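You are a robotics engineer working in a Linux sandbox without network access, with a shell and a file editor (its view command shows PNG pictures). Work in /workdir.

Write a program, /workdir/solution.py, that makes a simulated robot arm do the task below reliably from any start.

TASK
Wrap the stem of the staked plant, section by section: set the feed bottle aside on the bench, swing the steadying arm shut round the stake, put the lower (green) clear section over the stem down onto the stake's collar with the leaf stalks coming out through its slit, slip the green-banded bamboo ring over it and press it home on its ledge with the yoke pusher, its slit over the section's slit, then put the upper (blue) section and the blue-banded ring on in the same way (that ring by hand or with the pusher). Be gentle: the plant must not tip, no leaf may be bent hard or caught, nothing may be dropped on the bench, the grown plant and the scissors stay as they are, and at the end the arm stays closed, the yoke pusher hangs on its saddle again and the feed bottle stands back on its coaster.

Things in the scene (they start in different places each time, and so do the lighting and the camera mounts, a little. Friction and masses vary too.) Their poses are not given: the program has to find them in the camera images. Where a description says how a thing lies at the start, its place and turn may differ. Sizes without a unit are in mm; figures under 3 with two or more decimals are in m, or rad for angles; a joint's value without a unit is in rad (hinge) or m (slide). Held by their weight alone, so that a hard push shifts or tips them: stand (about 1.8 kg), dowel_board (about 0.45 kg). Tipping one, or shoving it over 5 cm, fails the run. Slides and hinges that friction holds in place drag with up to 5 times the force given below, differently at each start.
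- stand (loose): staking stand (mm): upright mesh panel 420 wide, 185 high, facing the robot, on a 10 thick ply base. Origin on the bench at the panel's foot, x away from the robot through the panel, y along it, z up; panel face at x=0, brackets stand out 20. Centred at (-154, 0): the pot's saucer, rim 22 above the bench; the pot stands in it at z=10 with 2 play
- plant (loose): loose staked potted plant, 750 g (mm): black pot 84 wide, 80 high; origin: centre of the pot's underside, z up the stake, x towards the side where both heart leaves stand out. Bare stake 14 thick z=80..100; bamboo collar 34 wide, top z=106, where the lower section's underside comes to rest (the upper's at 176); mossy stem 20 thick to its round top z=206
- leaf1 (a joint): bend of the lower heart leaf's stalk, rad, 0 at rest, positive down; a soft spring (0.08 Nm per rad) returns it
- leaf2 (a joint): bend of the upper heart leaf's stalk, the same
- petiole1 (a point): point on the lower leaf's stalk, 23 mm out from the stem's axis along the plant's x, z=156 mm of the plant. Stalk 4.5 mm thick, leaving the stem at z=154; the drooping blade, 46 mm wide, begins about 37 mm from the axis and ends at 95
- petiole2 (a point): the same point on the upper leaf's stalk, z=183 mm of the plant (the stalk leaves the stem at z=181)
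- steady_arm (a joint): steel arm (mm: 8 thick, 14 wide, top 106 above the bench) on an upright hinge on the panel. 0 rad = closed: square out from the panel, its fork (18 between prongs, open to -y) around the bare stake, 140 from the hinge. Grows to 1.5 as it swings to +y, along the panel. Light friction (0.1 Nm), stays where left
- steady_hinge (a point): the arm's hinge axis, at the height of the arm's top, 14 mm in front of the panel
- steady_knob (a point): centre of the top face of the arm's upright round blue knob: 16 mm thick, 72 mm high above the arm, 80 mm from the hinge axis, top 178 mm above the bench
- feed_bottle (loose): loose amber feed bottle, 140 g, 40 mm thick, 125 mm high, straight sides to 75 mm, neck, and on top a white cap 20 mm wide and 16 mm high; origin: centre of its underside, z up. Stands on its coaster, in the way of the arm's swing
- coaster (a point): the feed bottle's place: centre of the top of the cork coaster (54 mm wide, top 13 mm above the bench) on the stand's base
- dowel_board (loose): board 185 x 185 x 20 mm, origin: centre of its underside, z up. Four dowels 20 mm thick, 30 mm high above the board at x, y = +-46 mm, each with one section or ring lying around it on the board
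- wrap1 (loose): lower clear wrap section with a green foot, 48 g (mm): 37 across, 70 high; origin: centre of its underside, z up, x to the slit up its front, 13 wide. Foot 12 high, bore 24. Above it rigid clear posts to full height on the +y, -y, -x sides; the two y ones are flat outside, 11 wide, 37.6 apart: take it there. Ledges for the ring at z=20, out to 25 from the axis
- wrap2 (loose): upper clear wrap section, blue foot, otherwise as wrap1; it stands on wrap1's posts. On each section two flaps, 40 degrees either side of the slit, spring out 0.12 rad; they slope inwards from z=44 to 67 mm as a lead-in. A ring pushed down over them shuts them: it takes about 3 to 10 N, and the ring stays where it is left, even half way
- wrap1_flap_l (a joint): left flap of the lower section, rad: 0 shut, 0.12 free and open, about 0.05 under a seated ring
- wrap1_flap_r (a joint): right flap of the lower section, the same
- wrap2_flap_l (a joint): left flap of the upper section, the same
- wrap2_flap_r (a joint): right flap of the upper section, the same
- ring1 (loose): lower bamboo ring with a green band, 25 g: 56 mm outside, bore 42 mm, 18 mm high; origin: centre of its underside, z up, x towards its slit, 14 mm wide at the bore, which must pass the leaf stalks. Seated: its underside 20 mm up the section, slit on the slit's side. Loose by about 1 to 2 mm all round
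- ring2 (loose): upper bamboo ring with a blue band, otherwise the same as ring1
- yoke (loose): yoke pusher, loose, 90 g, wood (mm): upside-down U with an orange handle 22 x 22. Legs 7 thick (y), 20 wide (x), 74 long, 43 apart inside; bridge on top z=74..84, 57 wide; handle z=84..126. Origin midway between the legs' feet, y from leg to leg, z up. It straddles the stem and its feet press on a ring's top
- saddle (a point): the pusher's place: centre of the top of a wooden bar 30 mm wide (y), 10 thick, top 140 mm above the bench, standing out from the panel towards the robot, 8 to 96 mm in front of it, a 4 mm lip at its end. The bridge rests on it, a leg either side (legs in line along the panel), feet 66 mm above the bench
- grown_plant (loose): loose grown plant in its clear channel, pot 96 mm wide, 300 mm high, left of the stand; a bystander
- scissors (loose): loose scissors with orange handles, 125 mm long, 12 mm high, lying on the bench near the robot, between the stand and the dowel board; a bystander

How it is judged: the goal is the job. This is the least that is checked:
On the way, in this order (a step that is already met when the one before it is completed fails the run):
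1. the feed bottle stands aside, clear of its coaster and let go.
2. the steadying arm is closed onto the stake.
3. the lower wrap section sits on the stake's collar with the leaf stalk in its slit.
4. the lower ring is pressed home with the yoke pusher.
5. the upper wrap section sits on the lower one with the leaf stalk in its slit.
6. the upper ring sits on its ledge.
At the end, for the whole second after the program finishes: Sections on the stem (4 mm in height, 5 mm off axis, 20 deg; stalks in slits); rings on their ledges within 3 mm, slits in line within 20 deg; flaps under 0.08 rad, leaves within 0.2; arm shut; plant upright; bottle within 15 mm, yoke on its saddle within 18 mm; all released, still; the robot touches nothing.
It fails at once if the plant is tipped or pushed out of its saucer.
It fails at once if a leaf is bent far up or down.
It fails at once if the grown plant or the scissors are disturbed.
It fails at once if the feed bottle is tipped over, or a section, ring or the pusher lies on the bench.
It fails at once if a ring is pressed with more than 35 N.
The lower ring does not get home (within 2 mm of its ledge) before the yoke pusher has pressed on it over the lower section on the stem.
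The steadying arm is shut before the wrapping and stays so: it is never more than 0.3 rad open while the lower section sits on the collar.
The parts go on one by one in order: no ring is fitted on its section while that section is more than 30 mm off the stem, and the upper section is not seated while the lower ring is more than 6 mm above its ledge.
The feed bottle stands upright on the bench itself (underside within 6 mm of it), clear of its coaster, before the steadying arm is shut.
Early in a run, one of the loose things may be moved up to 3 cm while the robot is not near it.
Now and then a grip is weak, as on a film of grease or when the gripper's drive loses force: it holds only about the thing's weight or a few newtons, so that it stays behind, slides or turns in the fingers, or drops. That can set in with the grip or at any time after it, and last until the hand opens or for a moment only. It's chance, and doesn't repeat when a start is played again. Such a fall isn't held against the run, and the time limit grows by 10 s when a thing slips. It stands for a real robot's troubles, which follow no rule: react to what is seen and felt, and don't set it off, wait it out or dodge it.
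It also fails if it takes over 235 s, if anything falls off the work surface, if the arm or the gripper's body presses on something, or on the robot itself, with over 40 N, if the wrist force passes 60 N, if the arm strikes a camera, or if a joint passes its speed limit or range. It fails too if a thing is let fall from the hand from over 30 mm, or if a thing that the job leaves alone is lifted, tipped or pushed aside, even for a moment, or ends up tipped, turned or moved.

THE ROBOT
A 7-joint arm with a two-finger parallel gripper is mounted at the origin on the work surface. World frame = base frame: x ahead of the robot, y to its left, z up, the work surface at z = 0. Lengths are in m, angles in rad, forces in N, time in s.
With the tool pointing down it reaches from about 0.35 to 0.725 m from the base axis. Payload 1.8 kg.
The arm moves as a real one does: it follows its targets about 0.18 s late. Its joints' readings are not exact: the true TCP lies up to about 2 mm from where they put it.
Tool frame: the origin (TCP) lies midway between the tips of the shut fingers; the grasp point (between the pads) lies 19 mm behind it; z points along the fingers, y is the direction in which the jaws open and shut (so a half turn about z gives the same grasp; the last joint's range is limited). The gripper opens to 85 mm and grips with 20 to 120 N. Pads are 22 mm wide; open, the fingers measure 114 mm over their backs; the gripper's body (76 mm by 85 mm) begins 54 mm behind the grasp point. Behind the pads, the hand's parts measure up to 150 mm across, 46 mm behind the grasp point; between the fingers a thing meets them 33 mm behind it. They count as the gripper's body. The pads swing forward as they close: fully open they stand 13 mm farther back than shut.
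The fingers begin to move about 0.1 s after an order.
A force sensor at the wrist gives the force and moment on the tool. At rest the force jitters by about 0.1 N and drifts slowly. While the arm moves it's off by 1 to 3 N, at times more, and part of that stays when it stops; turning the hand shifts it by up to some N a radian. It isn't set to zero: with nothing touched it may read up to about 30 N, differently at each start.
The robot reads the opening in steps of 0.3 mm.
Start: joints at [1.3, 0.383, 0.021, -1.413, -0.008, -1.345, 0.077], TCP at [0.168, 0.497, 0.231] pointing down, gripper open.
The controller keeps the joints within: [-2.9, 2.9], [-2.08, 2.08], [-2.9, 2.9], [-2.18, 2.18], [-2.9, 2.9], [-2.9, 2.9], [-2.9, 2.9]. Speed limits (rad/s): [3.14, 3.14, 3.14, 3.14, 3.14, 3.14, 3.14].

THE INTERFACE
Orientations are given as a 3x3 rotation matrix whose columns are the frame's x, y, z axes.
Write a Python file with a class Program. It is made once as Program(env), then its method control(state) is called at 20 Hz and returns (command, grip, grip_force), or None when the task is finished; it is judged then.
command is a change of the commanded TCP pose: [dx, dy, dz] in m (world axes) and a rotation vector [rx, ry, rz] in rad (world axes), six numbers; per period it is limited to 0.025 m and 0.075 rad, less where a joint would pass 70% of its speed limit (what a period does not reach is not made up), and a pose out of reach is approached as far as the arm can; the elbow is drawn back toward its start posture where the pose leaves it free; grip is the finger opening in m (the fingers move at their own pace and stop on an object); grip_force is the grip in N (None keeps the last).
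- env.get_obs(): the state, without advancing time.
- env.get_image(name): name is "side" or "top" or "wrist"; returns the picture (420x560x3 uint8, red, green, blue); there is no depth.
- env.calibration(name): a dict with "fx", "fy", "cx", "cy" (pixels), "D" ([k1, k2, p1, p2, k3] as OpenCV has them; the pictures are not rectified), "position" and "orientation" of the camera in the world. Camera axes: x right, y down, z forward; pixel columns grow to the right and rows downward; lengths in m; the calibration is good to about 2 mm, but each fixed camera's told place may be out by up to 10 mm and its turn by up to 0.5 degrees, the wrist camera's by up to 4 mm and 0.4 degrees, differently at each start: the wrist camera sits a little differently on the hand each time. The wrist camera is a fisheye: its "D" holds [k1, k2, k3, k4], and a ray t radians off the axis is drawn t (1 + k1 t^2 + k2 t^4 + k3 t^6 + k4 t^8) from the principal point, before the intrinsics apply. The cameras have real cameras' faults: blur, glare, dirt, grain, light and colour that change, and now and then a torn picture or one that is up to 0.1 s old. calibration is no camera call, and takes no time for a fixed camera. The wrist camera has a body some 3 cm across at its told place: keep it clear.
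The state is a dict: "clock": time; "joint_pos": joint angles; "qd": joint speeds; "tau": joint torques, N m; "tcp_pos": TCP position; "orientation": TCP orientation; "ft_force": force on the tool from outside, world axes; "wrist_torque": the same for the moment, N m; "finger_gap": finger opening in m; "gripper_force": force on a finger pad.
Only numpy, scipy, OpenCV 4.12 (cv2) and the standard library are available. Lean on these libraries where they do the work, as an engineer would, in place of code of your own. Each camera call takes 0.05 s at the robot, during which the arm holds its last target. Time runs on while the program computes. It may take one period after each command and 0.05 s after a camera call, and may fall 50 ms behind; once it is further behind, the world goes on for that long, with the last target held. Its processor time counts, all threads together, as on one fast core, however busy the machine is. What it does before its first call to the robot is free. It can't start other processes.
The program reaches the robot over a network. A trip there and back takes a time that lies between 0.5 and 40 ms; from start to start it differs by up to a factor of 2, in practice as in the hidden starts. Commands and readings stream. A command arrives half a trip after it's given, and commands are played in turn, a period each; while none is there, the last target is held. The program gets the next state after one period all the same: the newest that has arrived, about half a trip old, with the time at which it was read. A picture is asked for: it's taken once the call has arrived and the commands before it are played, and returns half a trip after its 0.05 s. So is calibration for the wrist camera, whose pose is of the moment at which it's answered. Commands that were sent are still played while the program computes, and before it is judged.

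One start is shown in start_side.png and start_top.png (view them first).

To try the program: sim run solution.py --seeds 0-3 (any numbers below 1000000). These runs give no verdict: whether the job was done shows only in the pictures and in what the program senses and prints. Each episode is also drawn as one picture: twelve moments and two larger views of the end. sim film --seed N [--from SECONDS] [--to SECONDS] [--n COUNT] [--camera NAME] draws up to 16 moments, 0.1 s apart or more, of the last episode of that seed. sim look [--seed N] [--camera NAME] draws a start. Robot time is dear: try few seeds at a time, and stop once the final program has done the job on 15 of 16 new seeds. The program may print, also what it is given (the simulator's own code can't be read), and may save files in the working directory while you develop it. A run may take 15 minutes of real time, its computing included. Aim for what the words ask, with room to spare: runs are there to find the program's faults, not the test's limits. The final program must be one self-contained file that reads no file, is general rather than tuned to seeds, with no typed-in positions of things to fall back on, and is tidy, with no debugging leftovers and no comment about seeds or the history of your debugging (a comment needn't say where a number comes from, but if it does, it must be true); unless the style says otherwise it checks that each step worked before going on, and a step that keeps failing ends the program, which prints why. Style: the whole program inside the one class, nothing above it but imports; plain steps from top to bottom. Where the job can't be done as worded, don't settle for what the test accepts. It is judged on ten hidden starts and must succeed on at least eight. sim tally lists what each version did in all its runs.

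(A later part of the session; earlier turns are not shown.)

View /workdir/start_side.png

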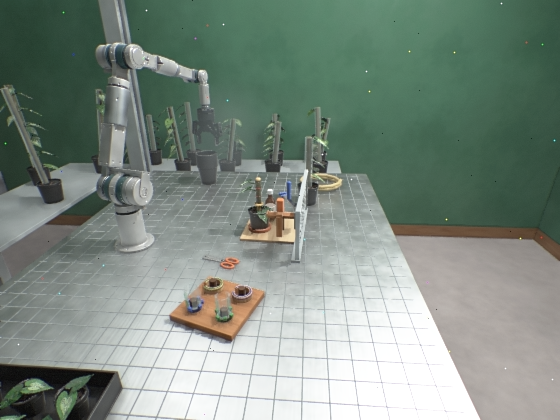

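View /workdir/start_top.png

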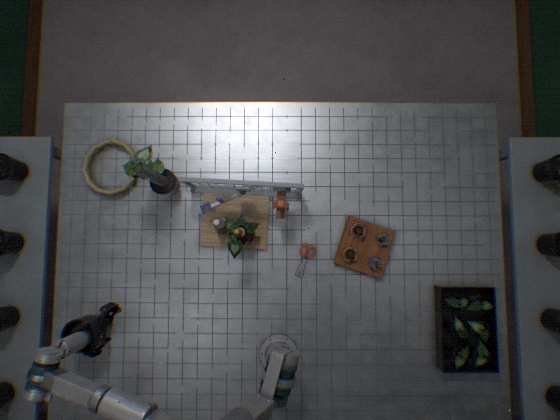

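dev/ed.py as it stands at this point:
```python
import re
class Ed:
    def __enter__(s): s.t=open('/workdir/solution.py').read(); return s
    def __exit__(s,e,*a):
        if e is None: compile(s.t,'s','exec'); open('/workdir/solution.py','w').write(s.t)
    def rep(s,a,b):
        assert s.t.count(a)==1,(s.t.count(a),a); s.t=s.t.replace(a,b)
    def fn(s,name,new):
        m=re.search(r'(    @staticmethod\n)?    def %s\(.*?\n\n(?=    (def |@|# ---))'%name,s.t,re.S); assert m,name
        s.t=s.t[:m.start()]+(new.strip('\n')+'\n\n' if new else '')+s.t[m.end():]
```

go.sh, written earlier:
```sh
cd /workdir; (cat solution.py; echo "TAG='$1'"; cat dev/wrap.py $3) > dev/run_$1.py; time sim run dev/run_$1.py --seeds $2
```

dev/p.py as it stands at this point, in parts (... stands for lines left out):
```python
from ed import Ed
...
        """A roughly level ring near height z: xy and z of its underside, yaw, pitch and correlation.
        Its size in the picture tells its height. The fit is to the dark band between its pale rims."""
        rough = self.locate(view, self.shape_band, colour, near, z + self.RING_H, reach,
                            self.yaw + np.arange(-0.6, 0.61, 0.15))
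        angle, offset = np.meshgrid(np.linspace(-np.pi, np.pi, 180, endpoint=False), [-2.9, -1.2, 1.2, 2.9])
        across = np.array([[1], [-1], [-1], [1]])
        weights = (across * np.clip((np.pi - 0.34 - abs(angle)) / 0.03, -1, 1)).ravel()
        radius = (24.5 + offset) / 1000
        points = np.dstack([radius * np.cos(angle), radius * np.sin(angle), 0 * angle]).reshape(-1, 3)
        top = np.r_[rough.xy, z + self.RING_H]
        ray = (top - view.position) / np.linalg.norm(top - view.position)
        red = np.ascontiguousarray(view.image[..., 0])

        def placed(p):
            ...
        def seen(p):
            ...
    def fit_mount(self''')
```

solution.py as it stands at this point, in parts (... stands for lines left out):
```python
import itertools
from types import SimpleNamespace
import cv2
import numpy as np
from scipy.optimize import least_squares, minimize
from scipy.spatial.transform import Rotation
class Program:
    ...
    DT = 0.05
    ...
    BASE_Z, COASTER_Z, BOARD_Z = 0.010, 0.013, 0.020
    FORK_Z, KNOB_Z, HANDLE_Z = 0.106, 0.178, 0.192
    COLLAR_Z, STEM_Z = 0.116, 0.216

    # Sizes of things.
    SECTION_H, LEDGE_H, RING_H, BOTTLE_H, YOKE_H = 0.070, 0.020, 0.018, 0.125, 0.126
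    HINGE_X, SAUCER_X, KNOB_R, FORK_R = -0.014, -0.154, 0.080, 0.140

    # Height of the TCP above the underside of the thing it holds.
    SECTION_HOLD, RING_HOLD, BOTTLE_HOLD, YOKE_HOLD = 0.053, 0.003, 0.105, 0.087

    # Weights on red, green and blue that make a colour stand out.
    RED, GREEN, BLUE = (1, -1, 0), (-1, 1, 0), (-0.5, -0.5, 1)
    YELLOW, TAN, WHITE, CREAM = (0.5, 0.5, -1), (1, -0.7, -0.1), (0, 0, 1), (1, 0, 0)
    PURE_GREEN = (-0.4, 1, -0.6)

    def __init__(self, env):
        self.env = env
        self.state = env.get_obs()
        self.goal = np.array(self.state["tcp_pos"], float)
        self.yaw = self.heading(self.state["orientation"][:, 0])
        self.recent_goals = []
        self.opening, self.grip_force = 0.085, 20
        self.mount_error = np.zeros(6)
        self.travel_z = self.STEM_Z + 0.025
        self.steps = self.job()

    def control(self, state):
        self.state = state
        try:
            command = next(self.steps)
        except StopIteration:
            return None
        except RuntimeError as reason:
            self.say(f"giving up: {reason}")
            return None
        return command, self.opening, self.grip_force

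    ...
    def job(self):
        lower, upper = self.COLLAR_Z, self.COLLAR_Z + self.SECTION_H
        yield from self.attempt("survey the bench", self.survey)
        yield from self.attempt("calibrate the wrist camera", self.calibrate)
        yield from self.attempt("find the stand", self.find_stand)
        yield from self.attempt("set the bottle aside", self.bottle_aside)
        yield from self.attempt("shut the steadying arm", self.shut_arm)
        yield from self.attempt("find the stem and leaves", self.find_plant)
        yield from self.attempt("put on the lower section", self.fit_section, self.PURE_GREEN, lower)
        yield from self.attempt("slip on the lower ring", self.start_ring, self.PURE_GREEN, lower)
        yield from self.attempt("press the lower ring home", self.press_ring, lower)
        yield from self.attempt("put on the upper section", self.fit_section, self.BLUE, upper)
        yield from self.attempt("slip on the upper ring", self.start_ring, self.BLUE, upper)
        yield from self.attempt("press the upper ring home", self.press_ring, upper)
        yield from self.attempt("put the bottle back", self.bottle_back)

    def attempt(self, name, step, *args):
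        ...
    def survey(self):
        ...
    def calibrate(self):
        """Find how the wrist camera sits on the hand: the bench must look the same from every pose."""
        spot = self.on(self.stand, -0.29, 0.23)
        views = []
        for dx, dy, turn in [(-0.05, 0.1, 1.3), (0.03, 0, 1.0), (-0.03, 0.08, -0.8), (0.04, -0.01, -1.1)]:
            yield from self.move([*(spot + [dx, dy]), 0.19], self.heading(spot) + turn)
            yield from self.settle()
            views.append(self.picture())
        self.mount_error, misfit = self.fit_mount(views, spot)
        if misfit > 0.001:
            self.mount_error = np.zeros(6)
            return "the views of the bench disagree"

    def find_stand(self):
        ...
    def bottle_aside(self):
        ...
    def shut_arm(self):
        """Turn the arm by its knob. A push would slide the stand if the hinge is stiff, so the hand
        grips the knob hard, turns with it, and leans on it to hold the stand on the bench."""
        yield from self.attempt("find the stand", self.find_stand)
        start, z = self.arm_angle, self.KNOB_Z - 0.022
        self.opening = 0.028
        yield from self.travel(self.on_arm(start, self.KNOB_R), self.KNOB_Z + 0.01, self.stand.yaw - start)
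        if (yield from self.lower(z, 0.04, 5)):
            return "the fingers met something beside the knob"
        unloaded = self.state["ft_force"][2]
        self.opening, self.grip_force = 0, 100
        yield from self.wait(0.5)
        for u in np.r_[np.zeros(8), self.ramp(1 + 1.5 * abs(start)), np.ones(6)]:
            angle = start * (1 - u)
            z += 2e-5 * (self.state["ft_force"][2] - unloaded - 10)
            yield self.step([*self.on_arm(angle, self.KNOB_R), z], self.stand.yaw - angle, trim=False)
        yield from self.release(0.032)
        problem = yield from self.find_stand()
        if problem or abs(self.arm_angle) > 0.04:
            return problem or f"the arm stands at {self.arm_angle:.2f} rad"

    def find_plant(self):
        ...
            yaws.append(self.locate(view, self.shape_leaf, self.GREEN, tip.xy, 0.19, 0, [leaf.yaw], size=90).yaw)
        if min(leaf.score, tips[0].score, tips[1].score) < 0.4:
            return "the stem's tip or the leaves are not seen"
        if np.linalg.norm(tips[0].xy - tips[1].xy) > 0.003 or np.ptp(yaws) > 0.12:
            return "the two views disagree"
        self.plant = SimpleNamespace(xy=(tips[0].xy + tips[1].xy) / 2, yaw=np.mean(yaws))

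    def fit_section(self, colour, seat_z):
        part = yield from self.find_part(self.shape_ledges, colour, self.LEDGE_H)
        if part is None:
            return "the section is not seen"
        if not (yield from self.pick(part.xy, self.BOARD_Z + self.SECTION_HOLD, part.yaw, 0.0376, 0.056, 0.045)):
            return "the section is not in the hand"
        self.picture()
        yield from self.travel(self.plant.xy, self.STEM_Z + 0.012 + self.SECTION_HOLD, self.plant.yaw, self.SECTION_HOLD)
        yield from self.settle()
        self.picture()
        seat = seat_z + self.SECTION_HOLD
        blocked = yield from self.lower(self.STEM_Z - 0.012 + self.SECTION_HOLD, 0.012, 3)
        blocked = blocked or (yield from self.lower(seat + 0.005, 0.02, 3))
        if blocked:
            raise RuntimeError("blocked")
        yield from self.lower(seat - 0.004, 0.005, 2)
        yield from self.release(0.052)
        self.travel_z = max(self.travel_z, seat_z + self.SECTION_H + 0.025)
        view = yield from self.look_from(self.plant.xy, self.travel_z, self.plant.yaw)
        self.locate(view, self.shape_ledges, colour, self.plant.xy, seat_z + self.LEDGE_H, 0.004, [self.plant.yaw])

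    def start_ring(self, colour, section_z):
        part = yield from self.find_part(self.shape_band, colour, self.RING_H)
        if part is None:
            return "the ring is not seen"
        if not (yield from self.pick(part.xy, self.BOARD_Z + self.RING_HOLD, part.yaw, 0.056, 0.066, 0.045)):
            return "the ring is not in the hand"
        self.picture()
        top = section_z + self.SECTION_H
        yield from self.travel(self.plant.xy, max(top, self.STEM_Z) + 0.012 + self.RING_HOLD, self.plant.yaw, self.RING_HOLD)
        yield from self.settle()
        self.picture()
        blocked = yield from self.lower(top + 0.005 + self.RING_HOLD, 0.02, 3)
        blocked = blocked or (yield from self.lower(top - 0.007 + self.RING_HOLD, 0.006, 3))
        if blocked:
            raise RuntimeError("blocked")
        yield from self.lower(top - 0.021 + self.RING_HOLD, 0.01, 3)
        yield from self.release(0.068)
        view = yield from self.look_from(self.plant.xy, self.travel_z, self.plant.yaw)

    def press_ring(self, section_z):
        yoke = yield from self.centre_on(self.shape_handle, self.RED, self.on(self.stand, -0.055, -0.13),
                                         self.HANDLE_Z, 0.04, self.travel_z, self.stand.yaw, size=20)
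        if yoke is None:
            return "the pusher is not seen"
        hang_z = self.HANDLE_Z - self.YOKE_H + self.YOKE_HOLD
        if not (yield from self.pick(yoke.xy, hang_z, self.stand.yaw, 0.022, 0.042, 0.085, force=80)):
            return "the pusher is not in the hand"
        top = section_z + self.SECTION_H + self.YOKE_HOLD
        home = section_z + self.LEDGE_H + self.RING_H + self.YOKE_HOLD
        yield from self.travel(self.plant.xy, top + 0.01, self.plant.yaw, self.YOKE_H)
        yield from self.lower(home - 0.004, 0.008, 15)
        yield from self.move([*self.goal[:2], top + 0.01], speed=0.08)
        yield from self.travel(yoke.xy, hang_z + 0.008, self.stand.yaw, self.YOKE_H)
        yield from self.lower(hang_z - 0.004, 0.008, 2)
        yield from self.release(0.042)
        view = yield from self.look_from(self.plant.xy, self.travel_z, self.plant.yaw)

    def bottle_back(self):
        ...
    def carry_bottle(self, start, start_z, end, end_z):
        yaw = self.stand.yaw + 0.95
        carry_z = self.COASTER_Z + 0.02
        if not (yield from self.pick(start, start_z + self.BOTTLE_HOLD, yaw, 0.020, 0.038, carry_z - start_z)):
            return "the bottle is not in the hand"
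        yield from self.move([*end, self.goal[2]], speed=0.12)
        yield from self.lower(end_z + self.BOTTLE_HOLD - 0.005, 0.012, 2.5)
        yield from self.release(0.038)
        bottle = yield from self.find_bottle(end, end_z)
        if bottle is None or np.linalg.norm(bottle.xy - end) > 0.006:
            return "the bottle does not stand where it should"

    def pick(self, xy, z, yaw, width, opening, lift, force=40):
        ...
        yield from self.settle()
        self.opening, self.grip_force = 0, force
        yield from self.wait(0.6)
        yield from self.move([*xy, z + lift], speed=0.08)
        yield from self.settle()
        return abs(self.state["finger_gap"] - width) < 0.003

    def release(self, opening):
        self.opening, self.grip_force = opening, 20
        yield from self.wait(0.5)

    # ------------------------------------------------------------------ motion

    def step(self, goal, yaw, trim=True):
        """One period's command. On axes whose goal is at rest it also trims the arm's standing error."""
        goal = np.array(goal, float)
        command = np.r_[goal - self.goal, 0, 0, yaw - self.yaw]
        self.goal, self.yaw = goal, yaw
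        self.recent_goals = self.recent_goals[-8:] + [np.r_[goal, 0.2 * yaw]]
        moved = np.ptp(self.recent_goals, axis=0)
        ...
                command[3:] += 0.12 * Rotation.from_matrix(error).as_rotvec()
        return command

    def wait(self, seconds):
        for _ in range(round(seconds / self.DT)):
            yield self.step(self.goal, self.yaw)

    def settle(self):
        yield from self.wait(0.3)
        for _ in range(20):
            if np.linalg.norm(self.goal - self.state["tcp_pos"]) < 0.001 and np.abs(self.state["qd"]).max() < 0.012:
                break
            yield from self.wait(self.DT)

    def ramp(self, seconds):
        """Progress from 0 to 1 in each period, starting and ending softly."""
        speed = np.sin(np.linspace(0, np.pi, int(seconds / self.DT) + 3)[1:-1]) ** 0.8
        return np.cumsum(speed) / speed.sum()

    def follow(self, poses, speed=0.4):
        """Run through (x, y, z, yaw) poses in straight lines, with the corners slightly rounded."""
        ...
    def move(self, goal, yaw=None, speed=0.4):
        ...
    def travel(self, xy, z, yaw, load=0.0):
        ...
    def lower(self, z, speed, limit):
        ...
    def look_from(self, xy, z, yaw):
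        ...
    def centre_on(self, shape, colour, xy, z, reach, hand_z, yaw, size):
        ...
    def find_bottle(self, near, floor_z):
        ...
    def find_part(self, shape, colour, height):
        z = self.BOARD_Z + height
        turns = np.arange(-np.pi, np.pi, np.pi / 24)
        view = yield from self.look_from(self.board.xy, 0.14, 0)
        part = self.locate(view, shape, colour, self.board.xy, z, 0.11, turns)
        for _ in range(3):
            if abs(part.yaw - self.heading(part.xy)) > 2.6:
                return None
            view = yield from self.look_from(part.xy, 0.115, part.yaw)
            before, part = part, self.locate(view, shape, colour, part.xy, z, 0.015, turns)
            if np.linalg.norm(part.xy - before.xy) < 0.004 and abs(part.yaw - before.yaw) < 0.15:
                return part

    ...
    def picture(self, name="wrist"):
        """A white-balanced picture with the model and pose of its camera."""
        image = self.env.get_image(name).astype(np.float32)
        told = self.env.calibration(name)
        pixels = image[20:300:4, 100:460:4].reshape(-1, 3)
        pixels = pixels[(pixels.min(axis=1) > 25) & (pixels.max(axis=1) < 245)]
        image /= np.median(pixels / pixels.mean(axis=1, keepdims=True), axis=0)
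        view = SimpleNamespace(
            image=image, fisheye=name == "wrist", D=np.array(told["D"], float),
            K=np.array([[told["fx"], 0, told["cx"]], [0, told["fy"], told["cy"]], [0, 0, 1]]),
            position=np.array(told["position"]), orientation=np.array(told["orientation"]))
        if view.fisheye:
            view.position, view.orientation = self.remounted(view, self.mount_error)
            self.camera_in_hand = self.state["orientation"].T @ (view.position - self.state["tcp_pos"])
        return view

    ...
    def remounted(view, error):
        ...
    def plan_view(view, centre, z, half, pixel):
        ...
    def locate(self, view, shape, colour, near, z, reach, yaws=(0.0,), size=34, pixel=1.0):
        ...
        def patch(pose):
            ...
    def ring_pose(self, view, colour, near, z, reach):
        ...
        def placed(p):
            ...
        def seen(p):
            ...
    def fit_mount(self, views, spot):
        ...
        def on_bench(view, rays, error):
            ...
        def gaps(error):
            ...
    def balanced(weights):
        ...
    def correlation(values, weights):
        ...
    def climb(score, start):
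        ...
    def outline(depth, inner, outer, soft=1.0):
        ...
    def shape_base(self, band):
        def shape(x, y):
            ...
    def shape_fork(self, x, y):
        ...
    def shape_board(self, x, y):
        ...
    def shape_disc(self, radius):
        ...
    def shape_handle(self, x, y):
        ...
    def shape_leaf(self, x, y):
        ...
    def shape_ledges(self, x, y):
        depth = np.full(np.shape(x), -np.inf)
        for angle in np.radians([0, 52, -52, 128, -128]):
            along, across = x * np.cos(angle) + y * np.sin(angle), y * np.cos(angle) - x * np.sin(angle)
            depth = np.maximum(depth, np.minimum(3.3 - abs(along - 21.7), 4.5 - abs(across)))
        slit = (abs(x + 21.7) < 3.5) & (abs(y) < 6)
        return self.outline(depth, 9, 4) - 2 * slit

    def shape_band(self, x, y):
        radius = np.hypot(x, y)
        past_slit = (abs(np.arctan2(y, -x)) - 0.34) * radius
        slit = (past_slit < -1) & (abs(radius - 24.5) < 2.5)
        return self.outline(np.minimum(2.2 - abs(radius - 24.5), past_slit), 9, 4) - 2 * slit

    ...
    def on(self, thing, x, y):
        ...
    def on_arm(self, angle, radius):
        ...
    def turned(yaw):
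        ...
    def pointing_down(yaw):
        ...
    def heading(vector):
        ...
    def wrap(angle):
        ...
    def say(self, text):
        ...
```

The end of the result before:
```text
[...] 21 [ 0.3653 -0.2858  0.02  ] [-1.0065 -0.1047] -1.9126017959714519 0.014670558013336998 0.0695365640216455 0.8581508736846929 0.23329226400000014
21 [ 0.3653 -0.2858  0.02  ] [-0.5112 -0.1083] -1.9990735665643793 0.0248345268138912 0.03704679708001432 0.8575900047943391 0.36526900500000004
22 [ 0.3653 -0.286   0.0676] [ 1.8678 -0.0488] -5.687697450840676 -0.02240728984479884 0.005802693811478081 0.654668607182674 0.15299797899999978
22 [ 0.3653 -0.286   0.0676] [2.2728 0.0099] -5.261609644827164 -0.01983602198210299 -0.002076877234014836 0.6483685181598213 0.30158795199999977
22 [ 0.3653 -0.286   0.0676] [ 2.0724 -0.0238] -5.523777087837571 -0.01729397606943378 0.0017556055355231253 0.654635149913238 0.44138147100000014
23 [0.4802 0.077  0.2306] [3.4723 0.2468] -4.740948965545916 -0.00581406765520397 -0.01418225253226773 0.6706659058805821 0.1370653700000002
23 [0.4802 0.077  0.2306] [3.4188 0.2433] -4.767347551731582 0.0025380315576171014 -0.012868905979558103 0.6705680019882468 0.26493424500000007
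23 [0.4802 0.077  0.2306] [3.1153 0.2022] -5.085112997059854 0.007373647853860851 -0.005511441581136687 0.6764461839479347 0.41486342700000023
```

```bash
cd /workdir; cat > dev/p.py <<'E'
from ed import Ed
with Ed() as e:
    e.rep('(24.5 + offset)','(24.25 + offset)')
    e.rep('0.053, 0.003, 0.105, 0.087','0.053, 0.002, 0.105, 0.087')
    e.rep("        self.recent_goals = []\n","        self.recent_goals = []\n        self.recent_tcps = []\n        self.seen_parts = {}\n")
    e.rep("        self.state = state\n","        self.state = state\n        self.recent_tcps = self.recent_tcps[-3:] + [state[\"tcp_pos\"]]\n")
    e.rep('''        yield from self.attempt("slip on the upper ring", self.start_ring, self.BLUE, upper)
        yield from self.attempt("press the upper ring home", self.press_ring, upper)
''','''        yield from self.attempt("slip on the upper ring", self.start_ring, self.BLUE, upper)
''')
    e.rep('''        for u in np.r_[np.zeros(8), self.ramp(1 + 1.5 * abs(start)), np.ones(6)]:
            angle = start * (1 - u)
            z += 2e-5 * (self.state["ft_force"][2] - unloaded - 10)
            yield self.step([*self.on_arm(angle, self.KNOB_R), z], self.stand.yaw - angle, trim=False)
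''','''        for u in np.r_[np.zeros(6), self.ramp(0.5 + 1.3 * abs(start)), np.ones(5)]:
            angle = start * (1 - u)
            z += 4e-5 * np.clip(self.state["ft_force"][2] - unloaded - 10, -8, 8)
            z = max(z, self.KNOB_Z - 0.03)
            yield self.step([*self.on_arm(angle, self.KNOB_R), z], self.stand.yaw - angle, trim=False)
        for _ in range(14):  # the robot gives under the hinge's drag: make that up
            short = np.clip(self.on_arm(0, self.KNOB_R) - self.state["tcp_pos"][:2], -0.004, 0.004)
            yield self.step([*(self.goal[:2] + 0.15 * short), z], self.yaw, trim=False)
''')
    e.rep("self.opening, self.grip_force = 0, 100\n        yield from self.wait(0.5)","self.opening, self.grip_force = 0, 90\n        yield from self.wait(0.35, trim=False)")
    e.rep("self.lower(z, 0.04, 5)","self.lower(z, 5, speed=0.05)")
    e.fn('release','''
    def release(self, opening):
        """Take the strain off the arm, then open the fingers."""
        yield self.step(self.state["tcp_pos"], self.yaw, trim=False)
        yield from self.wait(0.15, trim=False)
        self.opening, self.grip_force = opening, 20
        yield from self.wait(0.3, trim=False)
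''')
    e.fn('wait','''
    def wait(self, seconds, trim=True):
        for _ in range(round(seconds / self.DT)):
            yield self.step(self.goal, self.yaw, trim)
''')
    e.fn('settle','''
    def settle(self):
        """Wait until the hand is at rest near its goal."""
        yield from self.wait(0.2)
        for _ in range(20):
            if np.linalg.norm(self.goal - self.state["tcp_pos"]) < 0.002 and np.ptp(self.recent_tcps, axis=0).max() < 0.0006:
                break
            yield from self.wait(self.DT)
''')
    e.fn('lower','''
    def lower(self, z, limit, expect=(), speed=0.035):
        """Go down to z, slowly at the heights where a contact is expected.
        Stop and return True if something pushes back with more than limit."""
        yield from self.settle()
        unloaded = self.state["ft_force"][2]
        arrived = 0
        while arrived < 6:
            slow = any(-0.003 < self.goal[2] - height < 0.005 for height in expect)
            yield self.step([*self.goal[:2], max(z, self.goal[2] - (0.01 if slow else speed) * self.DT)], self.yaw)
            arrived += self.goal[2] <= z
            if self.state["ft_force"][2] - unloaded > limit:
                yield self.step([*self.goal[:2], self.state["tcp_pos"][2]], self.yaw)
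                return True
        return False
''')
    e.fn('pick','''
    def pick(self, xy, z, yaw, width, lift, force=40):
        """Grip a thing of the given width, lift it straight up, and tell whether it is held."""
        self.opening = min(width + 0.018, 0.066)
        yield from self.travel(xy, z + 0.035, yaw)
        if (yield from self.lower(z, 6, speed=0.05)):
            return False
        self.opening, self.grip_force = 0, force
        yield from self.wait(0.4)
        if self.holds(width):
            yield from self.move([*xy, z + lift], speed=0.08)
            yield from self.wait(0.2)
        if not self.holds(width):
            yield from self.release(min(width + 0.018, 0.066))
            return False
        return True

    def holds(self, width):
        return self.opening < width and -0.005 < self.state["finger_gap"] - width < 0.002

    def take_part(self, kind, colour):
        """Take a section or ring off the board. Returns where it lay and how it sits in the hand."""
        ring = kind == "ring"
        hold, width = (self.RING_HOLD, 0.056) if ring else (self.SECTION_HOLD, 0.0376)
        part = yield from self.find_part(*((self.shape_band, colour, self.RING_H) if ring else (self.shape_ledges, colour, self.LEDGE_H)))
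        if part is None:
            return f"the {kind} is not seen"
        if not (yield from self.pick(part.xy, self.BOARD_Z + hold, part.yaw, width, 0.04)):
            return f"the {kind} is not in the hand"

    def in_hand(self, kind, colour):
        """Where the held part's underside is from the TCP (world axes), and its turn from the hand."""
        yield from self.settle()
        view = self.picture()
        tcp = view.position - self.state["orientation"] @ self.camera_in_hand
        if kind == "ring":
            part = self.ring_pose(view, colour, tcp[:2], tcp[2] - self.RING_HOLD, 0.012)
        else:
            z = tcp[2] - self.SECTION_HOLD
            part = self.locate(view, self.shape_back_ledges, colour, tcp[:2], z + self.LEDGE_H, 0.012, [self.yaw], pixel=0.7)
            part.z, part.pitch = z, 0
        part.xy, part.z, part.yaw = part.xy - tcp[:2], part.z - tcp[2], part.yaw - self.yaw
        return part
''')
    e.rep('''    def shape_band(''','''    def shape_back_ledges(self, x, y):
        return self.shape_ledges(x, y) * (x > 0)

    def shape_band(''')
    e.rep('''            self.camera_in_hand = self.state["orientation"].T @ (view.position - self.state["tcp_pos"])
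''','')
    e.rep('''            return "the views of the bench disagree"
''','''            return "the views of the bench disagree"
        self.camera_in_hand += self.state["orientation"].T @ views[-1].orientation @ self.mount_error[:3]
''')
    e.rep('''        self.mount_error = np.zeros(6)
        self.travel_z''','''        self.mount_error = np.zeros(6)
        self.camera_in_hand = self.state["orientation"].T @ (env.calibration("wrist")["position"] - self.goal)
        self.travel_z''')
    e.fn('fit_section','''
    def fit_section(self, colour, seat_z):
        problem = yield from self.take_part("section", colour)
        if problem:
            return problem
        yield from self.travel(self.plant.xy, self.STEM_Z + 0.02 + self.SECTION_HOLD, self.plant.yaw, self.SECTION_HOLD)
        held = yield from self.in_hand("section", colour)
        seat = seat_z + self.SECTION_HOLD
        yield from self.lower(seat - 0.005, 3, [self.STEM_Z - 0.006 + self.SECTION_HOLD, seat])
        if abs(self.goal[2] - seat) > 0.003:
            raise RuntimeError("blocked")
        yield from self.release(0.052)
        self.travel_z = max(self.travel_z, seat_z + self.SECTION_H + 0.025)
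        view = yield from self.look_from(self.on(self.plant, 0.05, 0), self.travel_z, self.plant.yaw)
        self.locate(view, self.shape_back_ledges, colour, self.plant.xy, seat_z + self.LEDGE_H, 0.006, [self.plant.yaw], pixel=0.7)
''')
    e.fn('start_ring','''
    def start_ring(self, colour, section_z):
        problem = yield from self.take_part("ring", colour)
        if problem:
            return problem
        top = section_z + self.SECTION_H
        yield from self.travel(self.plant.xy, self.travel_z, self.plant.yaw)
        held = yield from self.in_hand("ring", colour)
        yield from self.move([*(self.plant.xy - held.xy), self.goal[2] - 0.012], self.plant.yaw - held.yaw)
        if top < self.STEM_Z:
            yield from self.lower(top - 0.02 - held.z, 12, [top - 0.002 - held.z], 0.025)
        else:
            home = section_z + self.LEDGE_H - held.z
            yield from self.lower(home - 0.01, 18, [top - 0.002 - held.z, home - 0.005], 0.025)
        if self.state["tcp_pos"][2] + held.z > top - 0.007:
            raise RuntimeError("blocked")
        yield from self.release(0.068)
        view = yield from self.look_from(self.on(self.plant, 0.05, 0), self.travel_z, self.plant.yaw)
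        self.ring_pose(view, colour, self.plant.xy, top - 0.02 if top < self.STEM_Z else section_z + self.LEDGE_H, 0.012)
''')
    e.rep("0.022, 0.042, 0.085, force=80","0.022, 0.03, force=70")
    e.rep("self.lower(home - 0.004, 0.008, 15)","self.lower(home - 0.01, 18, [home - 0.005], 0.02)")
    e.rep("        yield from self.move([*self.goal[:2], top + 0.01], speed=0.08)\n","        yield from self.move([*self.goal[:2], top + 0.005], speed=0.06)\n")
    e.rep("self.lower(hang_z - 0.004, 0.008, 2)","self.lower(hang_z - 0.006, 3, [hang_z])")
    e.rep("""        view = yield from self.look_from(self.plant.xy, self.travel_z, self.plant.yaw)
""","""        view = yield from self.look_from(self.on(self.plant, 0.0, 0), self.travel_z, self.plant.yaw)
        self.ring_pose(view, self.PURE_GREEN, self.plant.xy, section_z + self.LEDGE_H, 0.012)
""")
    e.rep("0.020, 0.038, carry_z","0.020, carry_z")
    e.rep("self.lower(end_z + self.BOTTLE_HOLD - 0.005, 0.012, 2.5)","self.lower(end_z + self.BOTTLE_HOLD - 0.006, 2.5, [end_z + self.BOTTLE_HOLD])")
    e.rep("speed=0.12)","speed=0.16)")
    e.rep('''        view = yield from self.look_from(self.board.xy, 0.14, 0)
        part = self.locate(view, shape, colour, self.board.xy, z, 0.11, turns)
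''','''        if self.board_view is None:
            self.board_view = yield from self.look_from(self.board.xy, 0.14, 0)
        part = self.locate(self.board_view, shape, colour, self.board.xy, z, 0.11, turns)
''')
    e.rep("self.seen_parts = {}","self.board_view = None")
E
python3 dev/p.py; cat >> dev/wrap.py <<'E'
    def ring_pose(s,*a):
        r=super().ring_pose(*a); s.note('  ring',r.xy*1e3,'z %.1f yaw %.3f pitch %.3f score %.2f'%(r.z*1e3,r.yaw,r.pitch,r.score)); return r
    def in_hand(s,*a):
        r=yield from super().in_hand(*a)
        if r: s.note('  HELD',s.turned(-s.yaw)@r.xy*1e3,'z %.1f yaw %.3f pitch %.3f score %.2f'%(r.z*1e3,r.yaw,r.pitch,r.score))
        return r
E
bash dev/go.sh c 2-4; for f in data/c_*.txt; do echo $f; grep -v "pic " $f; done
```

```text
seed 2: ran (131.58 s, 0.47 s of it while the program computed)
  peaks (forces smoothed over 0.04 s; joint_speed as a share of its limit): {'wrist_N': 22.37, 'joint_speed': 0.68}
  printed:
    id c_426569
      42.7 s  put on the lower section: the section is not in the hand
     130.2 s  put the bottle back: done
    real 697 pics 31 45
seed 3: ran (131.06 s, 0.37 s of it while the program computed)
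  peaks (forces smoothed over 0.04 s; joint_speed as a share of its limit): {'wrist_N': 20.21, 'joint_speed': 0.54}
  printed:
    id c_455507
     129.7 s  put the bottle back: done
    real 642 pics 30 43
seed 4: ran (134.27 s, 0.46 s of it while the program computed)
  peaks (forces smoothed over 0.04 s; joint_speed as a share of its limit): {'wrist_N': 19.2, 'joint_speed': 0.69}
  printed:
    id c_441508
      94.0 s  put on the upper section: the section is not in the hand
     132.9 s  put the bottle back: done
    real 713 pics 31 46
seed 2 drawn, picture: /workdir/pics/film_8_2.png
seed 3 drawn, picture: /workdir/pics/film_8_3.png
seed 4 drawn, picture: /workdir/pics/film_8_4.png
3 run
data/c_426569.txt
   0.1     locate shape z 0.010 [650.39  38.55] d [223.82  40.73] yaw -0.107 score 0.76
   0.1     locate shape_board z 0.020 [ 508.71 -293.08] d [  82.14 -290.89] yaw -0.125 score 0.91
   0.1   == survey the bench: done
   7.6   mount [ 1.1  -1.5  -2.2   0.25 -3.28 -5.8 ] 0.2187191747204109
   7.6   == calibrate the wrist camera: done
   9.5     locate shape z 0.010 [643.29  36.  ] d [-7.1  -2.54] yaw -0.098 score 0.66
   9.5     locate shape z 0.010 [644.24  35.01] d [ 0.95 -0.99] yaw -0.100 score 0.62
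   9.5     locate <lambda> z 0.178 [602.27 111.98] d [11.57 30.5 ] yaw 0.001 score 0.84
   9.5     locate shape_fork z 0.106 [582.26 168.37] d [0.64 0.69] yaw -1.241 score 0.89
   9.5   angle 1.1216041077989445
   9.5   == find the stand: done
  10.7     locate <lambda> z 0.138 [515.62 129.78] d [ 0.04 -3.26] yaw 0.496 score 0.94
  13.5   lower to 118.0 (6,) {'speed': 0.05} False at [515.34 129.7  118.27] dxy [0. 0.]
  17.7   lower to 99.0 (2.5, [0.105]) {} True at [405.96 210.09 104.73] dxy [0. 0.]
  20.0     locate <lambda> z 0.125 [405.83 209.51] d [ 0.34 -0.21] yaw 0.499 score 0.95
  20.0   == set the bottle aside: done
  21.5     locate shape z 0.010 [643.1   36.77] d [-1.14  1.75] yaw -0.090 score 0.68
  21.5     locate shape z 0.010 [644.43  35.19] d [ 1.33 -1.58] yaw -0.099 score 0.60
  21.5     locate <lambda> z 0.178 [602.4  112.32] d [11.54 30.71] yaw 0.049 score 0.83
  21.5     locate shape_fork z 0.106 [582.35 168.55] d [0.54 0.72] yaw -1.241 score 0.89
  21.5   angle 1.1218821215210681
  21.5   == find the stand: done
  24.7   lower to 156.0 (5,) {'speed': 0.05} False at [602.94 111.75 158.42] dxy [0. 0.]
  30.4     locate shape z 0.010 [643.85  34.55] d [-0.59 -0.64] yaw -0.104 score 0.91
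  30.4     locate shape z 0.010 [644.58  35.02] d [0.73 0.48] yaw -0.100 score 0.87
  30.4     locate <lambda> z 0.178 [550.08  46.16] d [-40.96 -35.33] yaw 0.001 score 0.83
  30.4   angle 0.020462892122372622
  30.4   == shut the steadying arm: done
  31.7     locate shape_leaf z 0.190 [491.34  50.37] d [0. 0.] yaw -0.509 score 0.81
  33.0     locate <lambda> z 0.207 [490.32  51.93] d [-1.02  1.56] yaw 0.031 score 0.79
  33.0     locate shape_leaf z 0.190 [490.32  51.93] d [0. 0.] yaw -0.492 score 0.85
  34.1     locate <lambda> z 0.207 [491.22  50.94] d [-0.13  0.58] yaw 0.025 score 0.84
  34.1     locate shape_leaf z 0.190 [491.22  50.94] d [0. 0.] yaw -0.497 score 0.73
  34.1   == find the stem and leaves: done
  37.2     locate shape_ledges z 0.040 [ 451.   -333.24] d [-57.71 -40.16] yaw 0.409 score 0.81
  38.7     locate shape_ledges z 0.040 [ 451.32 -333.15] d [0.33 0.09] yaw 0.425 score 0.85
  40.9   lower to 73.0 (6,) {'speed': 0.05} False at [ 451.02 -332.79   74.11] dxy [0. 0.]
  42.7   == put on the lower section: the section is not in the hand
  42.7     locate shape_ledges z 0.040 [ 451.   -333.24] d [-57.71 -40.16] yaw 0.409 score 0.81
  44.0     locate shape_ledges z 0.040 [ 451.77 -332.25] d [0.77 0.99] yaw 0.423 score 0.86
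  46.1   lower to 73.0 (6,) {'speed': 0.05} False at [ 451.21 -332.07   73.87] dxy [0. 0.]
  50.4     locate shape_back_ledges z 0.255 [491.22  50.55] d [ 0.6  -0.65] yaw -0.486 score 0.84
  50.4     HELD [ 0.83 -0.29] z -53.0 yaw 0.008 pitch 0.000 score 0.84
  55.1   lower to 164.0 (3, [0.263, 0.169]) {} True at [490.83  51.42 169.3 ] dxy [0. 0.]
  56.8     locate shape_back_ledges z 0.136 [491.42  50.57] d [ 0.66 -0.87] yaw -0.484 score 0.82
  56.8   == put on the lower section: done
  56.8     locate shape_band z 0.038 [ 555.  -253.3] d [46.29 39.78] yaw 0.259 score 0.87
  59.5     locate shape_band z 0.038 [ 554.6  -253.06] d [-0.4   0.24] yaw 0.237 score 0.88
  62.7   lower to 22.0 (6,) {'speed': 0.05} False at [ 554.07 -254.21   22.53] dxy [0. 0.]
  66.6     locate shape_band z 0.256 [490.92  50.94] d [ 0.42 -0.73] yaw -0.480 score 0.71
  66.6     ring [490.57  51.04] z 238.1 yaw -0.492 pitch 0.016 score 0.65
  66.6     HELD [ 0.37 -0.52] z -2.2 yaw 0.003 pitch 0.016 score 0.65
  70.5   lower to 168.2 (12, [np.float64(0.18619357884514692)], 0.025) {} False at [491.04  51.92 167.5 ] dxy [0. 0.]
  72.2     locate shape_band z 0.184 [492.02  50.73] d [ 1.25 -0.71] yaw -0.479 score 0.81
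  72.2     ring [490.92  51.24] z 165.8 yaw -0.478 pitch 0.073 score 0.74
  72.2   == slip on the lower ring: done
  74.2     locate shape_handle z 0.192 [569.92 -90.22] d [-6.98 -1.37] yaw -0.082 score 0.83
  76.8   lower to 153.0 (6,) {'speed': 0.05} False at [569.86 -90.03 153.13] dxy [0. 0.]
  82.8   lower to 231.0 (18, [0.236], 0.02) {} True at [490.49  51.57 245.89] dxy [0. 0.]
  86.6   lower to 147.0 (3, [0.153]) {} True at [569.81 -90.29 158.34] dxy [0. 0.]
  88.9     locate shape_band z 0.154 [492.67  50.22] d [ 1.9  -1.22] yaw -0.361 score 0.78
  88.9     ring [491.52  50.77] z 138.0 yaw -0.474 pitch 0.075 score 0.75
  88.9   == press the lower ring home: done
  88.9     locate shape_ledges z 0.040 [ 462.79 -241.71] d [-45.93  51.37] yaw 0.639 score 0.78
  91.7     locate shape_ledges z 0.040 [ 462.81 -240.19] d [0.03 1.52] yaw 0.637 score 0.78
  94.2   lower to 73.0 (6,) {'speed': 0.05} False at [ 462.48 -240.37   73.51] dxy [0. 0.]
  98.4     locate shape_back_ledges z 0.255 [490.85  50.32] d [ 0.28 -0.5 ] yaw -0.499 score 0.83
  98.4     HELD [ 0.48 -0.31] z -53.0 yaw -0.005 pitch 0.000 score 0.83
 101.0   lower to 234.0 (3, [0.263, 0.239]) {} True at [490.74  51.22 239.16] dxy [0. 0.]
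 102.6     locate shape_back_ledges z 0.206 [490.98  50.91] d [ 0.21 -0.53] yaw -0.501 score 0.88
 102.6   == put on the upper section: done
 102.6     locate shape_band z 0.038 [ 541.87 -346.42] d [ 33.15 -53.34] yaw -0.279 score 0.92
 105.7     locate shape_band z 0.038 [ 539.43 -344.32] d [-2.43  2.1 ] yaw -0.303 score 0.93
 108.3   lower to 22.0 (6,) {'speed': 0.05} False at [ 539.22 -344.26   22.45] dxy [0. 0.]
 113.0     locate shape_band z 0.296 [490.42  51.04] d [ 0.1  -0.48] yaw -0.511 score 0.75
 113.0     ring [490.24  51.14] z 278.1 yaw -0.522 pitch 0.012 score 0.73
 113.0     HELD [ 0.11 -0.36] z -2.2 yaw -0.027 pitch 0.012 score 0.73
 117.6   lower to 198.2 (18, [np.float64(0.25618241150347415), np.float64(0.20318241150347413)], 0.025) {} True at [492.02  51.47 207.79] dxy [0. 0.]
 119.3     locate shape_band z 0.224 [491.73  50.74] d [ 0.96 -0.7 ] yaw -0.478 score 0.82
 119.3     ring [492.03  50.56] z 206.9 yaw -0.480 pitch -0.000 score 0.79
 119.3   == slip on the upper ring: done
 120.9     locate <lambda> z 0.125 [405.85 209.43] d [ 0.36 -0.29] yaw 0.525 score 0.95
 123.9   lower to 105.0 (6,) {'speed': 0.05} False at [405.65 209.31 104.98] dxy [0. 0.]
 128.0   lower to 112.0 (2.5, [0.118]) {} True at [515.35 129.81 117.46] dxy [0. 0.]
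 130.2     locate <lambda> z 0.138 [515.19 129.88] d [-0.42  0.09] yaw 0.526 score 0.95
 130.2   == put the bottle back: done
data/c_441508.txt
   0.1     locate shape z 0.010 [660.45  51.18] d [218.94  51.3 ] yaw -0.119 score 0.77
   0.1     locate shape_board z 0.020 [ 494.03 -280.1 ] d [  52.52 -279.98] yaw 0.035 score 0.91
   0.1   == survey the bench: done
   7.6   mount [ 1.12  3.22 -3.67  2.47  0.19  1.3 ] 0.2195431553813354
   7.6   == calibrate the wrist camera: done
   9.5     locate shape z 0.010 [667.69  48.11] d [ 7.24 -3.07] yaw -0.098 score 0.67
   9.5     locate shape z 0.010 [668.05  47.9 ] d [ 0.36 -0.2 ] yaw -0.101 score 0.60
   9.5     locate <lambda> z 0.178 [622.31 123.52] d [ 7.73 29.08] yaw 0.097 score 0.80
   9.5     locate shape_fork z 0.106 [600.  178.9] d [1.05 0.91] yaw -1.186 score 0.91
   9.5   angle 1.073864407566405
   9.5   == find the stand: done
  10.7     locate <lambda> z 0.138 [541.35 142.28] d [ 1.82 -3.83] yaw 0.576 score 0.92
  13.4   lower to 118.0 (6,) {'speed': 0.05} False at [541.08 142.19 118.27] dxy [0. 0.]
  17.8   lower to 99.0 (2.5, [0.105]) {} True at [430.03 223.11 104.67] dxy [0. 0.]
  20.1     locate <lambda> z 0.125 [430.38 222.37] d [ 0.85 -0.56] yaw 0.520 score 0.93
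  20.1   == set the bottle aside: done
  21.6     locate shape z 0.010 [668.59  48.18] d [0.55 0.27] yaw -0.100 score 0.66
  21.6     locate shape z 0.010 [668.44  48.16] d [-0.16 -0.02] yaw -0.100 score 0.63
  21.6     locate <lambda> z 0.178 [622.55 123.54] d [ 7.66 28.92] yaw 0.089 score 0.77
  21.6     locate shape_fork z 0.106 [600.2  178.95] d [1.21 0.87] yaw -1.186 score 0.91
  21.6   angle 1.07376022247775
  21.6   == find the stand: done
  25.2   lower to 156.0 (5,) {'speed': 0.05} False at [623.45 123.35 158.31] dxy [0. 0.]
  30.8     locate shape z 0.010 [668.51  47.86] d [ 0.08 -0.3 ] yaw -0.102 score 0.93
  30.8     locate shape z 0.010 [668.38  48.17] d [-0.13  0.31] yaw -0.101 score 0.88
  30.8     locate <lambda> z 0.178 [573.63  59.26] d [-41.26 -35.43] yaw 0.034 score 0.85
  30.8   angle 0.01832782576144565
  30.8   == shut the steadying arm: done
  32.0     locate shape_leaf z 0.190 [515.16  63.68] d [0. 0.] yaw -0.411 score 0.87
  33.2     locate <lambda> z 0.207 [514.14  64.73] d [-1.03  1.05] yaw 0.031 score 0.75
  33.2     locate shape_leaf z 0.190 [514.14  64.73] d [0. 0.] yaw -0.412 score 0.72
  34.4     locate <lambda> z 0.207 [514.77  63.58] d [-0.4 -0.1] yaw 0.022 score 0.83
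  34.4     locate shape_leaf z 0.190 [514.77  63.58] d [0. 0.] yaw -0.399 score 0.75
  34.4   == find the stem and leaves: done
  37.6     locate shape_ledges z 0.040 [ 550.03 -332.02] d [ 55.99 -51.93] yaw -0.690 score 0.78
  39.4     locate shape_ledges z 0.040 [ 550.36 -332.  ] d [0.34 0.02] yaw -0.690 score 0.85
  41.8   lower to 73.0 (6,) {'speed': 0.05} False at [ 550.   -331.84   73.91] dxy [0. 0.]
  46.3     locate shape_back_ledges z 0.255 [514.53  64.4 ] d [ 0.51 -0.13] yaw -0.400 score 0.88
  46.3     HELD [0.52 0.08] z -53.0 yaw 0.006 pitch 0.000 score 0.88
  51.2   lower to 164.0 (3, [0.263, 0.169]) {} True at [514.67  64.13 168.97] dxy [0. 0.]
  53.1     locate shape_back_ledges z 0.136 [514.65  64.38] d [0.2  0.23] yaw -0.405 score 0.79
  53.1   == put on the lower section: done
  53.1     locate shape_band z 0.038 [ 454.5  -243.49] d [-39.53  36.61] yaw 0.953 score 0.90
  56.0     locate shape_band z 0.038 [ 454.81 -243.11] d [0.31 0.38] yaw 0.959 score 0.90
  58.5   lower to 22.0 (6,) {'speed': 0.05} False at [ 454.56 -243.2    22.44] dxy [0. 0.]
  62.7     locate shape_band z 0.256 [514.63  64.66] d [-0.41  0.03] yaw -0.385 score 0.77
  62.7     ring [514.05  65.04] z 238.2 yaw -0.387 pitch 0.035 score 0.52
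  62.7     HELD [-1.07 -0.01] z -1.6 yaw 0.019 pitch 0.035 score 0.52
  66.8   lower to 167.6 (12, [np.float64(0.18556199655756375)], 0.025) {} False at [515.78  63.66 167.14] dxy [0. 0.]
  68.7     locate shape_band z 0.184 [514.84  63.33] d [ 0.39 -0.83] yaw -0.424 score 0.79
  68.7     ring [515.05  63.21] z 167.5 yaw -0.431 pitch 0.005 score 0.65
  68.7   == slip on the lower ring: done
  70.4     locate shape_handle z 0.192 [592.56 -77.51] d [-8.01 -1.88] yaw -0.102 score 0.87
  73.2   lower to 153.0 (6,) {'speed': 0.05} False at [592.45 -77.53 153.55] dxy [0. 0.]
  79.7   lower to 231.0 (18, [0.236], 0.02) {} True at [514.11  64.23 240.59] dxy [0. 0.]
  84.2   lower to 147.0 (3, [0.153]) {} True at [592.73 -78.52 152.87] dxy [0. 0.]
  86.7     locate shape_band z 0.154 [515.91  64.21] d [1.45 0.06] yaw -0.300 score 0.74
  86.7     ring [514.08  65.55] z 138.8 yaw -0.509 pitch 0.142 score 0.67
  86.7   == press the lower ring home: done
  86.7     locate shape_ledges z 0.040 [ 459.09 -334.5 ] d [-34.94 -54.41] yaw 0.318 score 0.85
  89.8     locate shape_ledges z 0.040 [ 458.9  -334.22] d [-0.19  0.29] yaw 0.324 score 0.80
  92.1   lower to 73.0 (6,) {'speed': 0.05} False at [ 458.36 -333.88   73.81] dxy [0. 0.]
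  94.0   == put on the upper section: the section is not in the hand
  94.0     locate shape_ledges z 0.040 [ 459.09 -334.5 ] d [-34.94 -54.41] yaw 0.318 score 0.85
  95.2     locate shape_ledges z 0.040 [ 457.7 -333.5] d [-1.39  1.  ] yaw 0.326 score 0.80
  97.3   lower to 73.0 (6,) {'speed': 0.05} False at [ 457.87 -332.61   73.88] dxy [0. 0.]
 101.6     locate shape_back_ledges z 0.256 [515.1   64.16] d [-0.07 -0.42] yaw -0.404 score 0.89
 101.6     HELD [ 0.1  -0.41] z -53.0 yaw 0.002 pitch 0.000 score 0.89
 104.2   lower to 234.0 (3, [0.263, 0.239]) {} True at [514.75  64.02 239.06] dxy [0. 0.]
 105.9     locate shape_back_ledges z 0.206 [514.35  63.56] d [-0.1 -0.6] yaw -0.408 score 0.87
 105.9   == put on the upper section: done
 105.9     locate shape_band z 0.038 [ 547.7  -239.45] d [53.66 40.64] yaw 0.913 score 0.93
 108.8     locate shape_band z 0.038 [ 547.05 -239.19] d [-0.65  0.26] yaw 0.884 score 0.95
 111.3   lower to 22.0 (6,) {'speed': 0.05} False at [ 546.96 -238.88   22.48] dxy [0. 0.]
 115.4     locate shape_band z 0.296 [513.61  64.35] d [-0.64 -0.07] yaw -0.400 score 0.79
 115.4     ring [513.51  64.76] z 278.7 yaw -0.388 pitch 0.037 score 0.50
 115.4     HELD [-0.81  0.02] z -0.9 yaw 0.017 pitch 0.037 score 0.50
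 119.9   lower to 196.9 (18, [np.float64(0.25494223090840157), np.float64(0.20194223090840155)], 0.025) {} True at [516.88  61.87 208.03] dxy [0. 0.]
 121.9     locate shape_band z 0.224 [513.35  65.32] d [-1.1   1.17] yaw -0.498 score 0.86
 121.9     ring [513.73  65.07] z 207.1 yaw -0.493 pitch -0.006 score 0.74
 121.9   == slip on the upper ring: done
 123.6     locate <lambda> z 0.125 [430.05 222.48] d [ 0.51 -0.45] yaw 0.534 score 0.94
 126.6   lower to 105.0 (6,) {'speed': 0.05} False at [429.91 222.44 105.03] dxy [0. 0.]
 130.6   lower to 112.0 (2.5, [0.118]) {} True at [541.1  142.31 117.48] dxy [0. 0.]
 132.9     locate <lambda> z 0.138 [540.88 142.79] d [-0.47  0.51] yaw 0.540 score 0.94
 132.9   == put the bottle back: done
data/c_455507.txt
   0.1     locate shape z 0.010 [629.3  100.98] d [173.79 107.73] yaw 0.012 score 0.77
   0.1     locate shape_board z 0.020 [ 581.49 -301.8 ] d [ 125.98 -295.05] yaw 0.079 score 0.92
   0.1   == survey the bench: done
   8.6   mount [ 0.26  1.94  1.83  3.99  3.   -2.84] 0.3241462823874719
   8.6   == calibrate the wrist camera: done
  10.7     locate shape z 0.010 [628.77 107.37] d [-0.53  6.4 ] yaw 0.028 score 0.66
  10.7     locate shape z 0.010 [629.68 106.31] d [ 0.9  -1.07] yaw 0.022 score 0.57
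  10.7     locate <lambda> z 0.178 [582.44 179.24] d [11.54 33.3 ] yaw 0.001 score 0.86
  10.7     locate shape_fork z 0.106 [558.65 233.79] d [0.82 0.3 ] yaw -1.175 score 0.92
  10.7   angle 1.1727007159593859
  10.7   == find the stand: done
  12.2     locate <lambda> z 0.138 [483.99 191.68] d [-6.08  3.68] yaw 0.628 score 0.90
  15.1   lower to 118.0 (6,) {'speed': 0.05} False at [483.85 191.56 118.03] dxy [0. 0.]
  19.3   lower to 99.0 (2.5, [0.105]) {} True at [372.05 250.9  104.71] dxy [0. 0.]
  21.6     locate <lambda> z 0.125 [372.58 250.44] d [ 1.1  -0.31] yaw 0.670 score 0.93
  21.6   == set the bottle aside: done
  23.1     locate shape z 0.010 [628.36 108.44] d [-1.31  2.13] yaw 0.030 score 0.68
  23.1     locate shape z 0.010 [629.47 106.68] d [ 1.1  -1.76] yaw 0.024 score 0.59
  23.1     locate <lambda> z 0.178 [582.2  179.53] d [11.58 33.33] yaw -0.002 score 0.85
  23.1     locate shape_fork z 0.106 [558.39 234.01] d [0.86 0.22] yaw -1.173 score 0.92
  23.1   angle 1.1738655703029233
  23.1   == find the stand: done
  26.8   lower to 156.0 (5,) {'speed': 0.05} False at [582.72 179.39 158.07] dxy [0. 0.]
  32.5     locate shape z 0.010 [629.78 105.7 ] d [ 0.31 -0.98] yaw 0.019 score 0.93
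  32.5     locate shape z 0.010 [629.71 106.08] d [-0.07  0.38] yaw 0.020 score 0.89
  32.5     locate <lambda> z 0.178 [534.39 105.75] d [-36.62 -40.08] yaw 0.068 score 0.85
  32.5   angle 0.01909565726626683
  32.5   == shut the steadying arm: done
  33.7     locate shape_leaf z 0.190 [475.74 103.04] d [0. 0.] yaw -0.290 score 0.82
  35.0     locate <lambda> z 0.207 [474.37 104.29] d [-1.37  1.25] yaw -0.015 score 0.77
  35.0     locate shape_leaf z 0.190 [474.37 104.29] d [0. 0.] yaw -0.279 score 0.75
  36.1     locate <lambda> z 0.207 [474.97 103.59] d [-0.77  0.55] yaw 0.016 score 0.82
  36.1     locate shape_leaf z 0.190 [474.97 103.59] d [0. 0.] yaw -0.282 score 0.78
  36.1   == find the stem and leaves: done
  39.4     locate shape_ledges z 0.040 [ 628.93 -335.75] d [ 47.44 -33.95] yaw -0.284 score 0.84
  40.8     locate shape_ledges z 0.040 [ 629.48 -336.03] d [ 0.55 -0.28] yaw -0.288 score 0.88
  43.2   lower to 73.0 (6,) {'speed': 0.05} False at [ 630.35 -333.45   73.67] dxy [0. 0.]
  47.4     locate shape_back_ledges z 0.257 [475.43 103.95] d [0.74 0.36] yaw -0.277 score 0.81
  47.4     HELD [0.61 0.55] z -53.0 yaw 0.003 pitch 0.000 score 0.81
  52.3   lower to 164.0 (3, [0.263, 0.169]) {} True at [474.87 103.9  168.99] dxy [0. 0.]
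  54.1     locate shape_back_ledges z 0.136 [475.58 104.05] d [0.91 0.11] yaw -0.280 score 0.83
  54.1   == put on the lower section: done
  54.1     locate shape_band z 0.038 [ 537.24 -343.66] d [-44.24 -41.86] yaw 0.635 score 0.89
  57.4     locate shape_band z 0.038 [ 536.32 -342.77] d [-0.92  0.89] yaw 0.629 score 0.90
  59.9   lower to 22.0 (6,) {'speed': 0.05} False at [ 536.43 -342.24   22.58] dxy [0. 0.]
  64.8     locate shape_band z 0.255 [474.12 103.81] d [0.68 0.12] yaw -0.292 score 0.75
  64.8     ring [473.96 103.86] z 237.7 yaw -0.284 pitch 0.031 score 0.71
  64.8     HELD [0.45 0.32] z -1.5 yaw -0.003 pitch 0.031 score 0.71
  68.9   lower to 167.5 (12, [np.float64(0.1854544491448242)], 0.025) {} False at [474.63 103.42 168.19] dxy [0. 0.]
  70.7     locate shape_band z 0.184 [475.17 103.12] d [ 0.5  -0.82] yaw -0.287 score 0.71
  70.7     ring [474.07 103.36] z 166.4 yaw -0.264 pitch 0.071 score 0.77
  70.7   == slip on the lower ring: done
  72.1     locate shape_handle z 0.192 [570.47 -28.47] d [-6.83 -3.49] yaw 0.047 score 0.87
  74.8   lower to 153.0 (6,) {'speed': 0.05} False at [570.32 -28.4  153.64] dxy [0. 0.]
  81.2   lower to 231.0 (18, [0.236], 0.02) {} True at [474.34 104.04 240.71] dxy [0. 0.]
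  85.6   lower to 147.0 (3, [0.153]) {} True at [570.81 -28.42 153.02] dxy [0. 0.]
  88.0     locate shape_band z 0.154 [476.19 102.49] d [ 1.52 -1.45] yaw -0.246 score 0.77
  88.0     ring [475.29 102.75] z 136.8 yaw -0.297 pitch 0.044 score 0.71
  88.0   == press the lower ring home: done
  88.0     locate shape_ledges z 0.040 [ 622.41 -244.62] d [40.93 57.18] yaw -0.736 score 0.83
  91.2     locate shape_ledges z 0.040 [ 622.44 -243.58] d [0.03 1.04] yaw -0.738 score 0.81
  93.6   lower to 73.0 (6,) {'speed': 0.05} False at [ 621.61 -244.87   74.07] dxy [0. 0.]
  97.5     locate shape_back_ledges z 0.258 [475.23 103.63] d [0.81 0.32] yaw -0.282 score 0.83
  97.5     HELD [0.68 0.53] z -53.0 yaw -0.002 pitch 0.000 score 0.83
 100.6   lower to 234.0 (3, [0.263, 0.239]) {} True at [474.92 103.74 239.2 ] dxy [0. 0.]
 102.3     locate shape_back_ledges z 0.206 [474.94 104.07] d [0.26 0.14] yaw -0.275 score 0.84
 102.3   == put on the upper section: done
 102.3     locate shape_band z 0.038 [ 531.38 -252.45] d [-50.11  49.35] yaw 0.344 score 0.93
 105.3     locate shape_band z 0.038 [ 529.24 -250.87] d [-2.13  1.58] yaw 0.361 score 0.94
 107.9   lower to 22.0 (6,) {'speed': 0.05} False at [ 529.05 -250.81   22.43] dxy [0. 0.]
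 112.6     locate shape_band z 0.296 [474.72 103.82] d [ 0.89 -0.05] yaw -0.280 score 0.77
 112.6     ring [474.53 103.99] z 278.1 yaw -0.281 pitch 0.031 score 0.72
 112.6     HELD [0.63 0.31] z -1.8 yaw -0.001 pitch 0.031 score 0.72
 117.0   lower to 197.8 (18, [np.float64(0.25583656935518495), np.float64(0.20283656935518493)], 0.025) {} True at [474.24 103.44 207.75] dxy [0. 0.]
 118.8     locate shape_band z 0.224 [474.24 103.58] d [-0.43 -0.35] yaw -0.284 score 0.86
 118.8     ring [474.35 103.53] z 206.8 yaw -0.287 pitch 0.007 score 0.76
 118.8   == slip on the upper ring: done
 120.4     locate <lambda> z 0.125 [372.4  250.47] d [ 0.92 -0.28] yaw 0.650 score 0.93
 123.4   lower to 105.0 (6,) {'speed': 0.05} False at [372.16 250.34 105.  ] dxy [0. 0.]
 127.4   lower to 112.0 (2.5, [0.118]) {} True at [483.81 191.58 117.44] dxy [0. 0.]
 129.7     locate <lambda> z 0.138 [483.29 192.66] d [-0.7   0.98] yaw 0.635 score 0.93
 129.7   == put the bottle back: done

real	12m12.427s
user	0m0.073s
sys	0m0.020s
```

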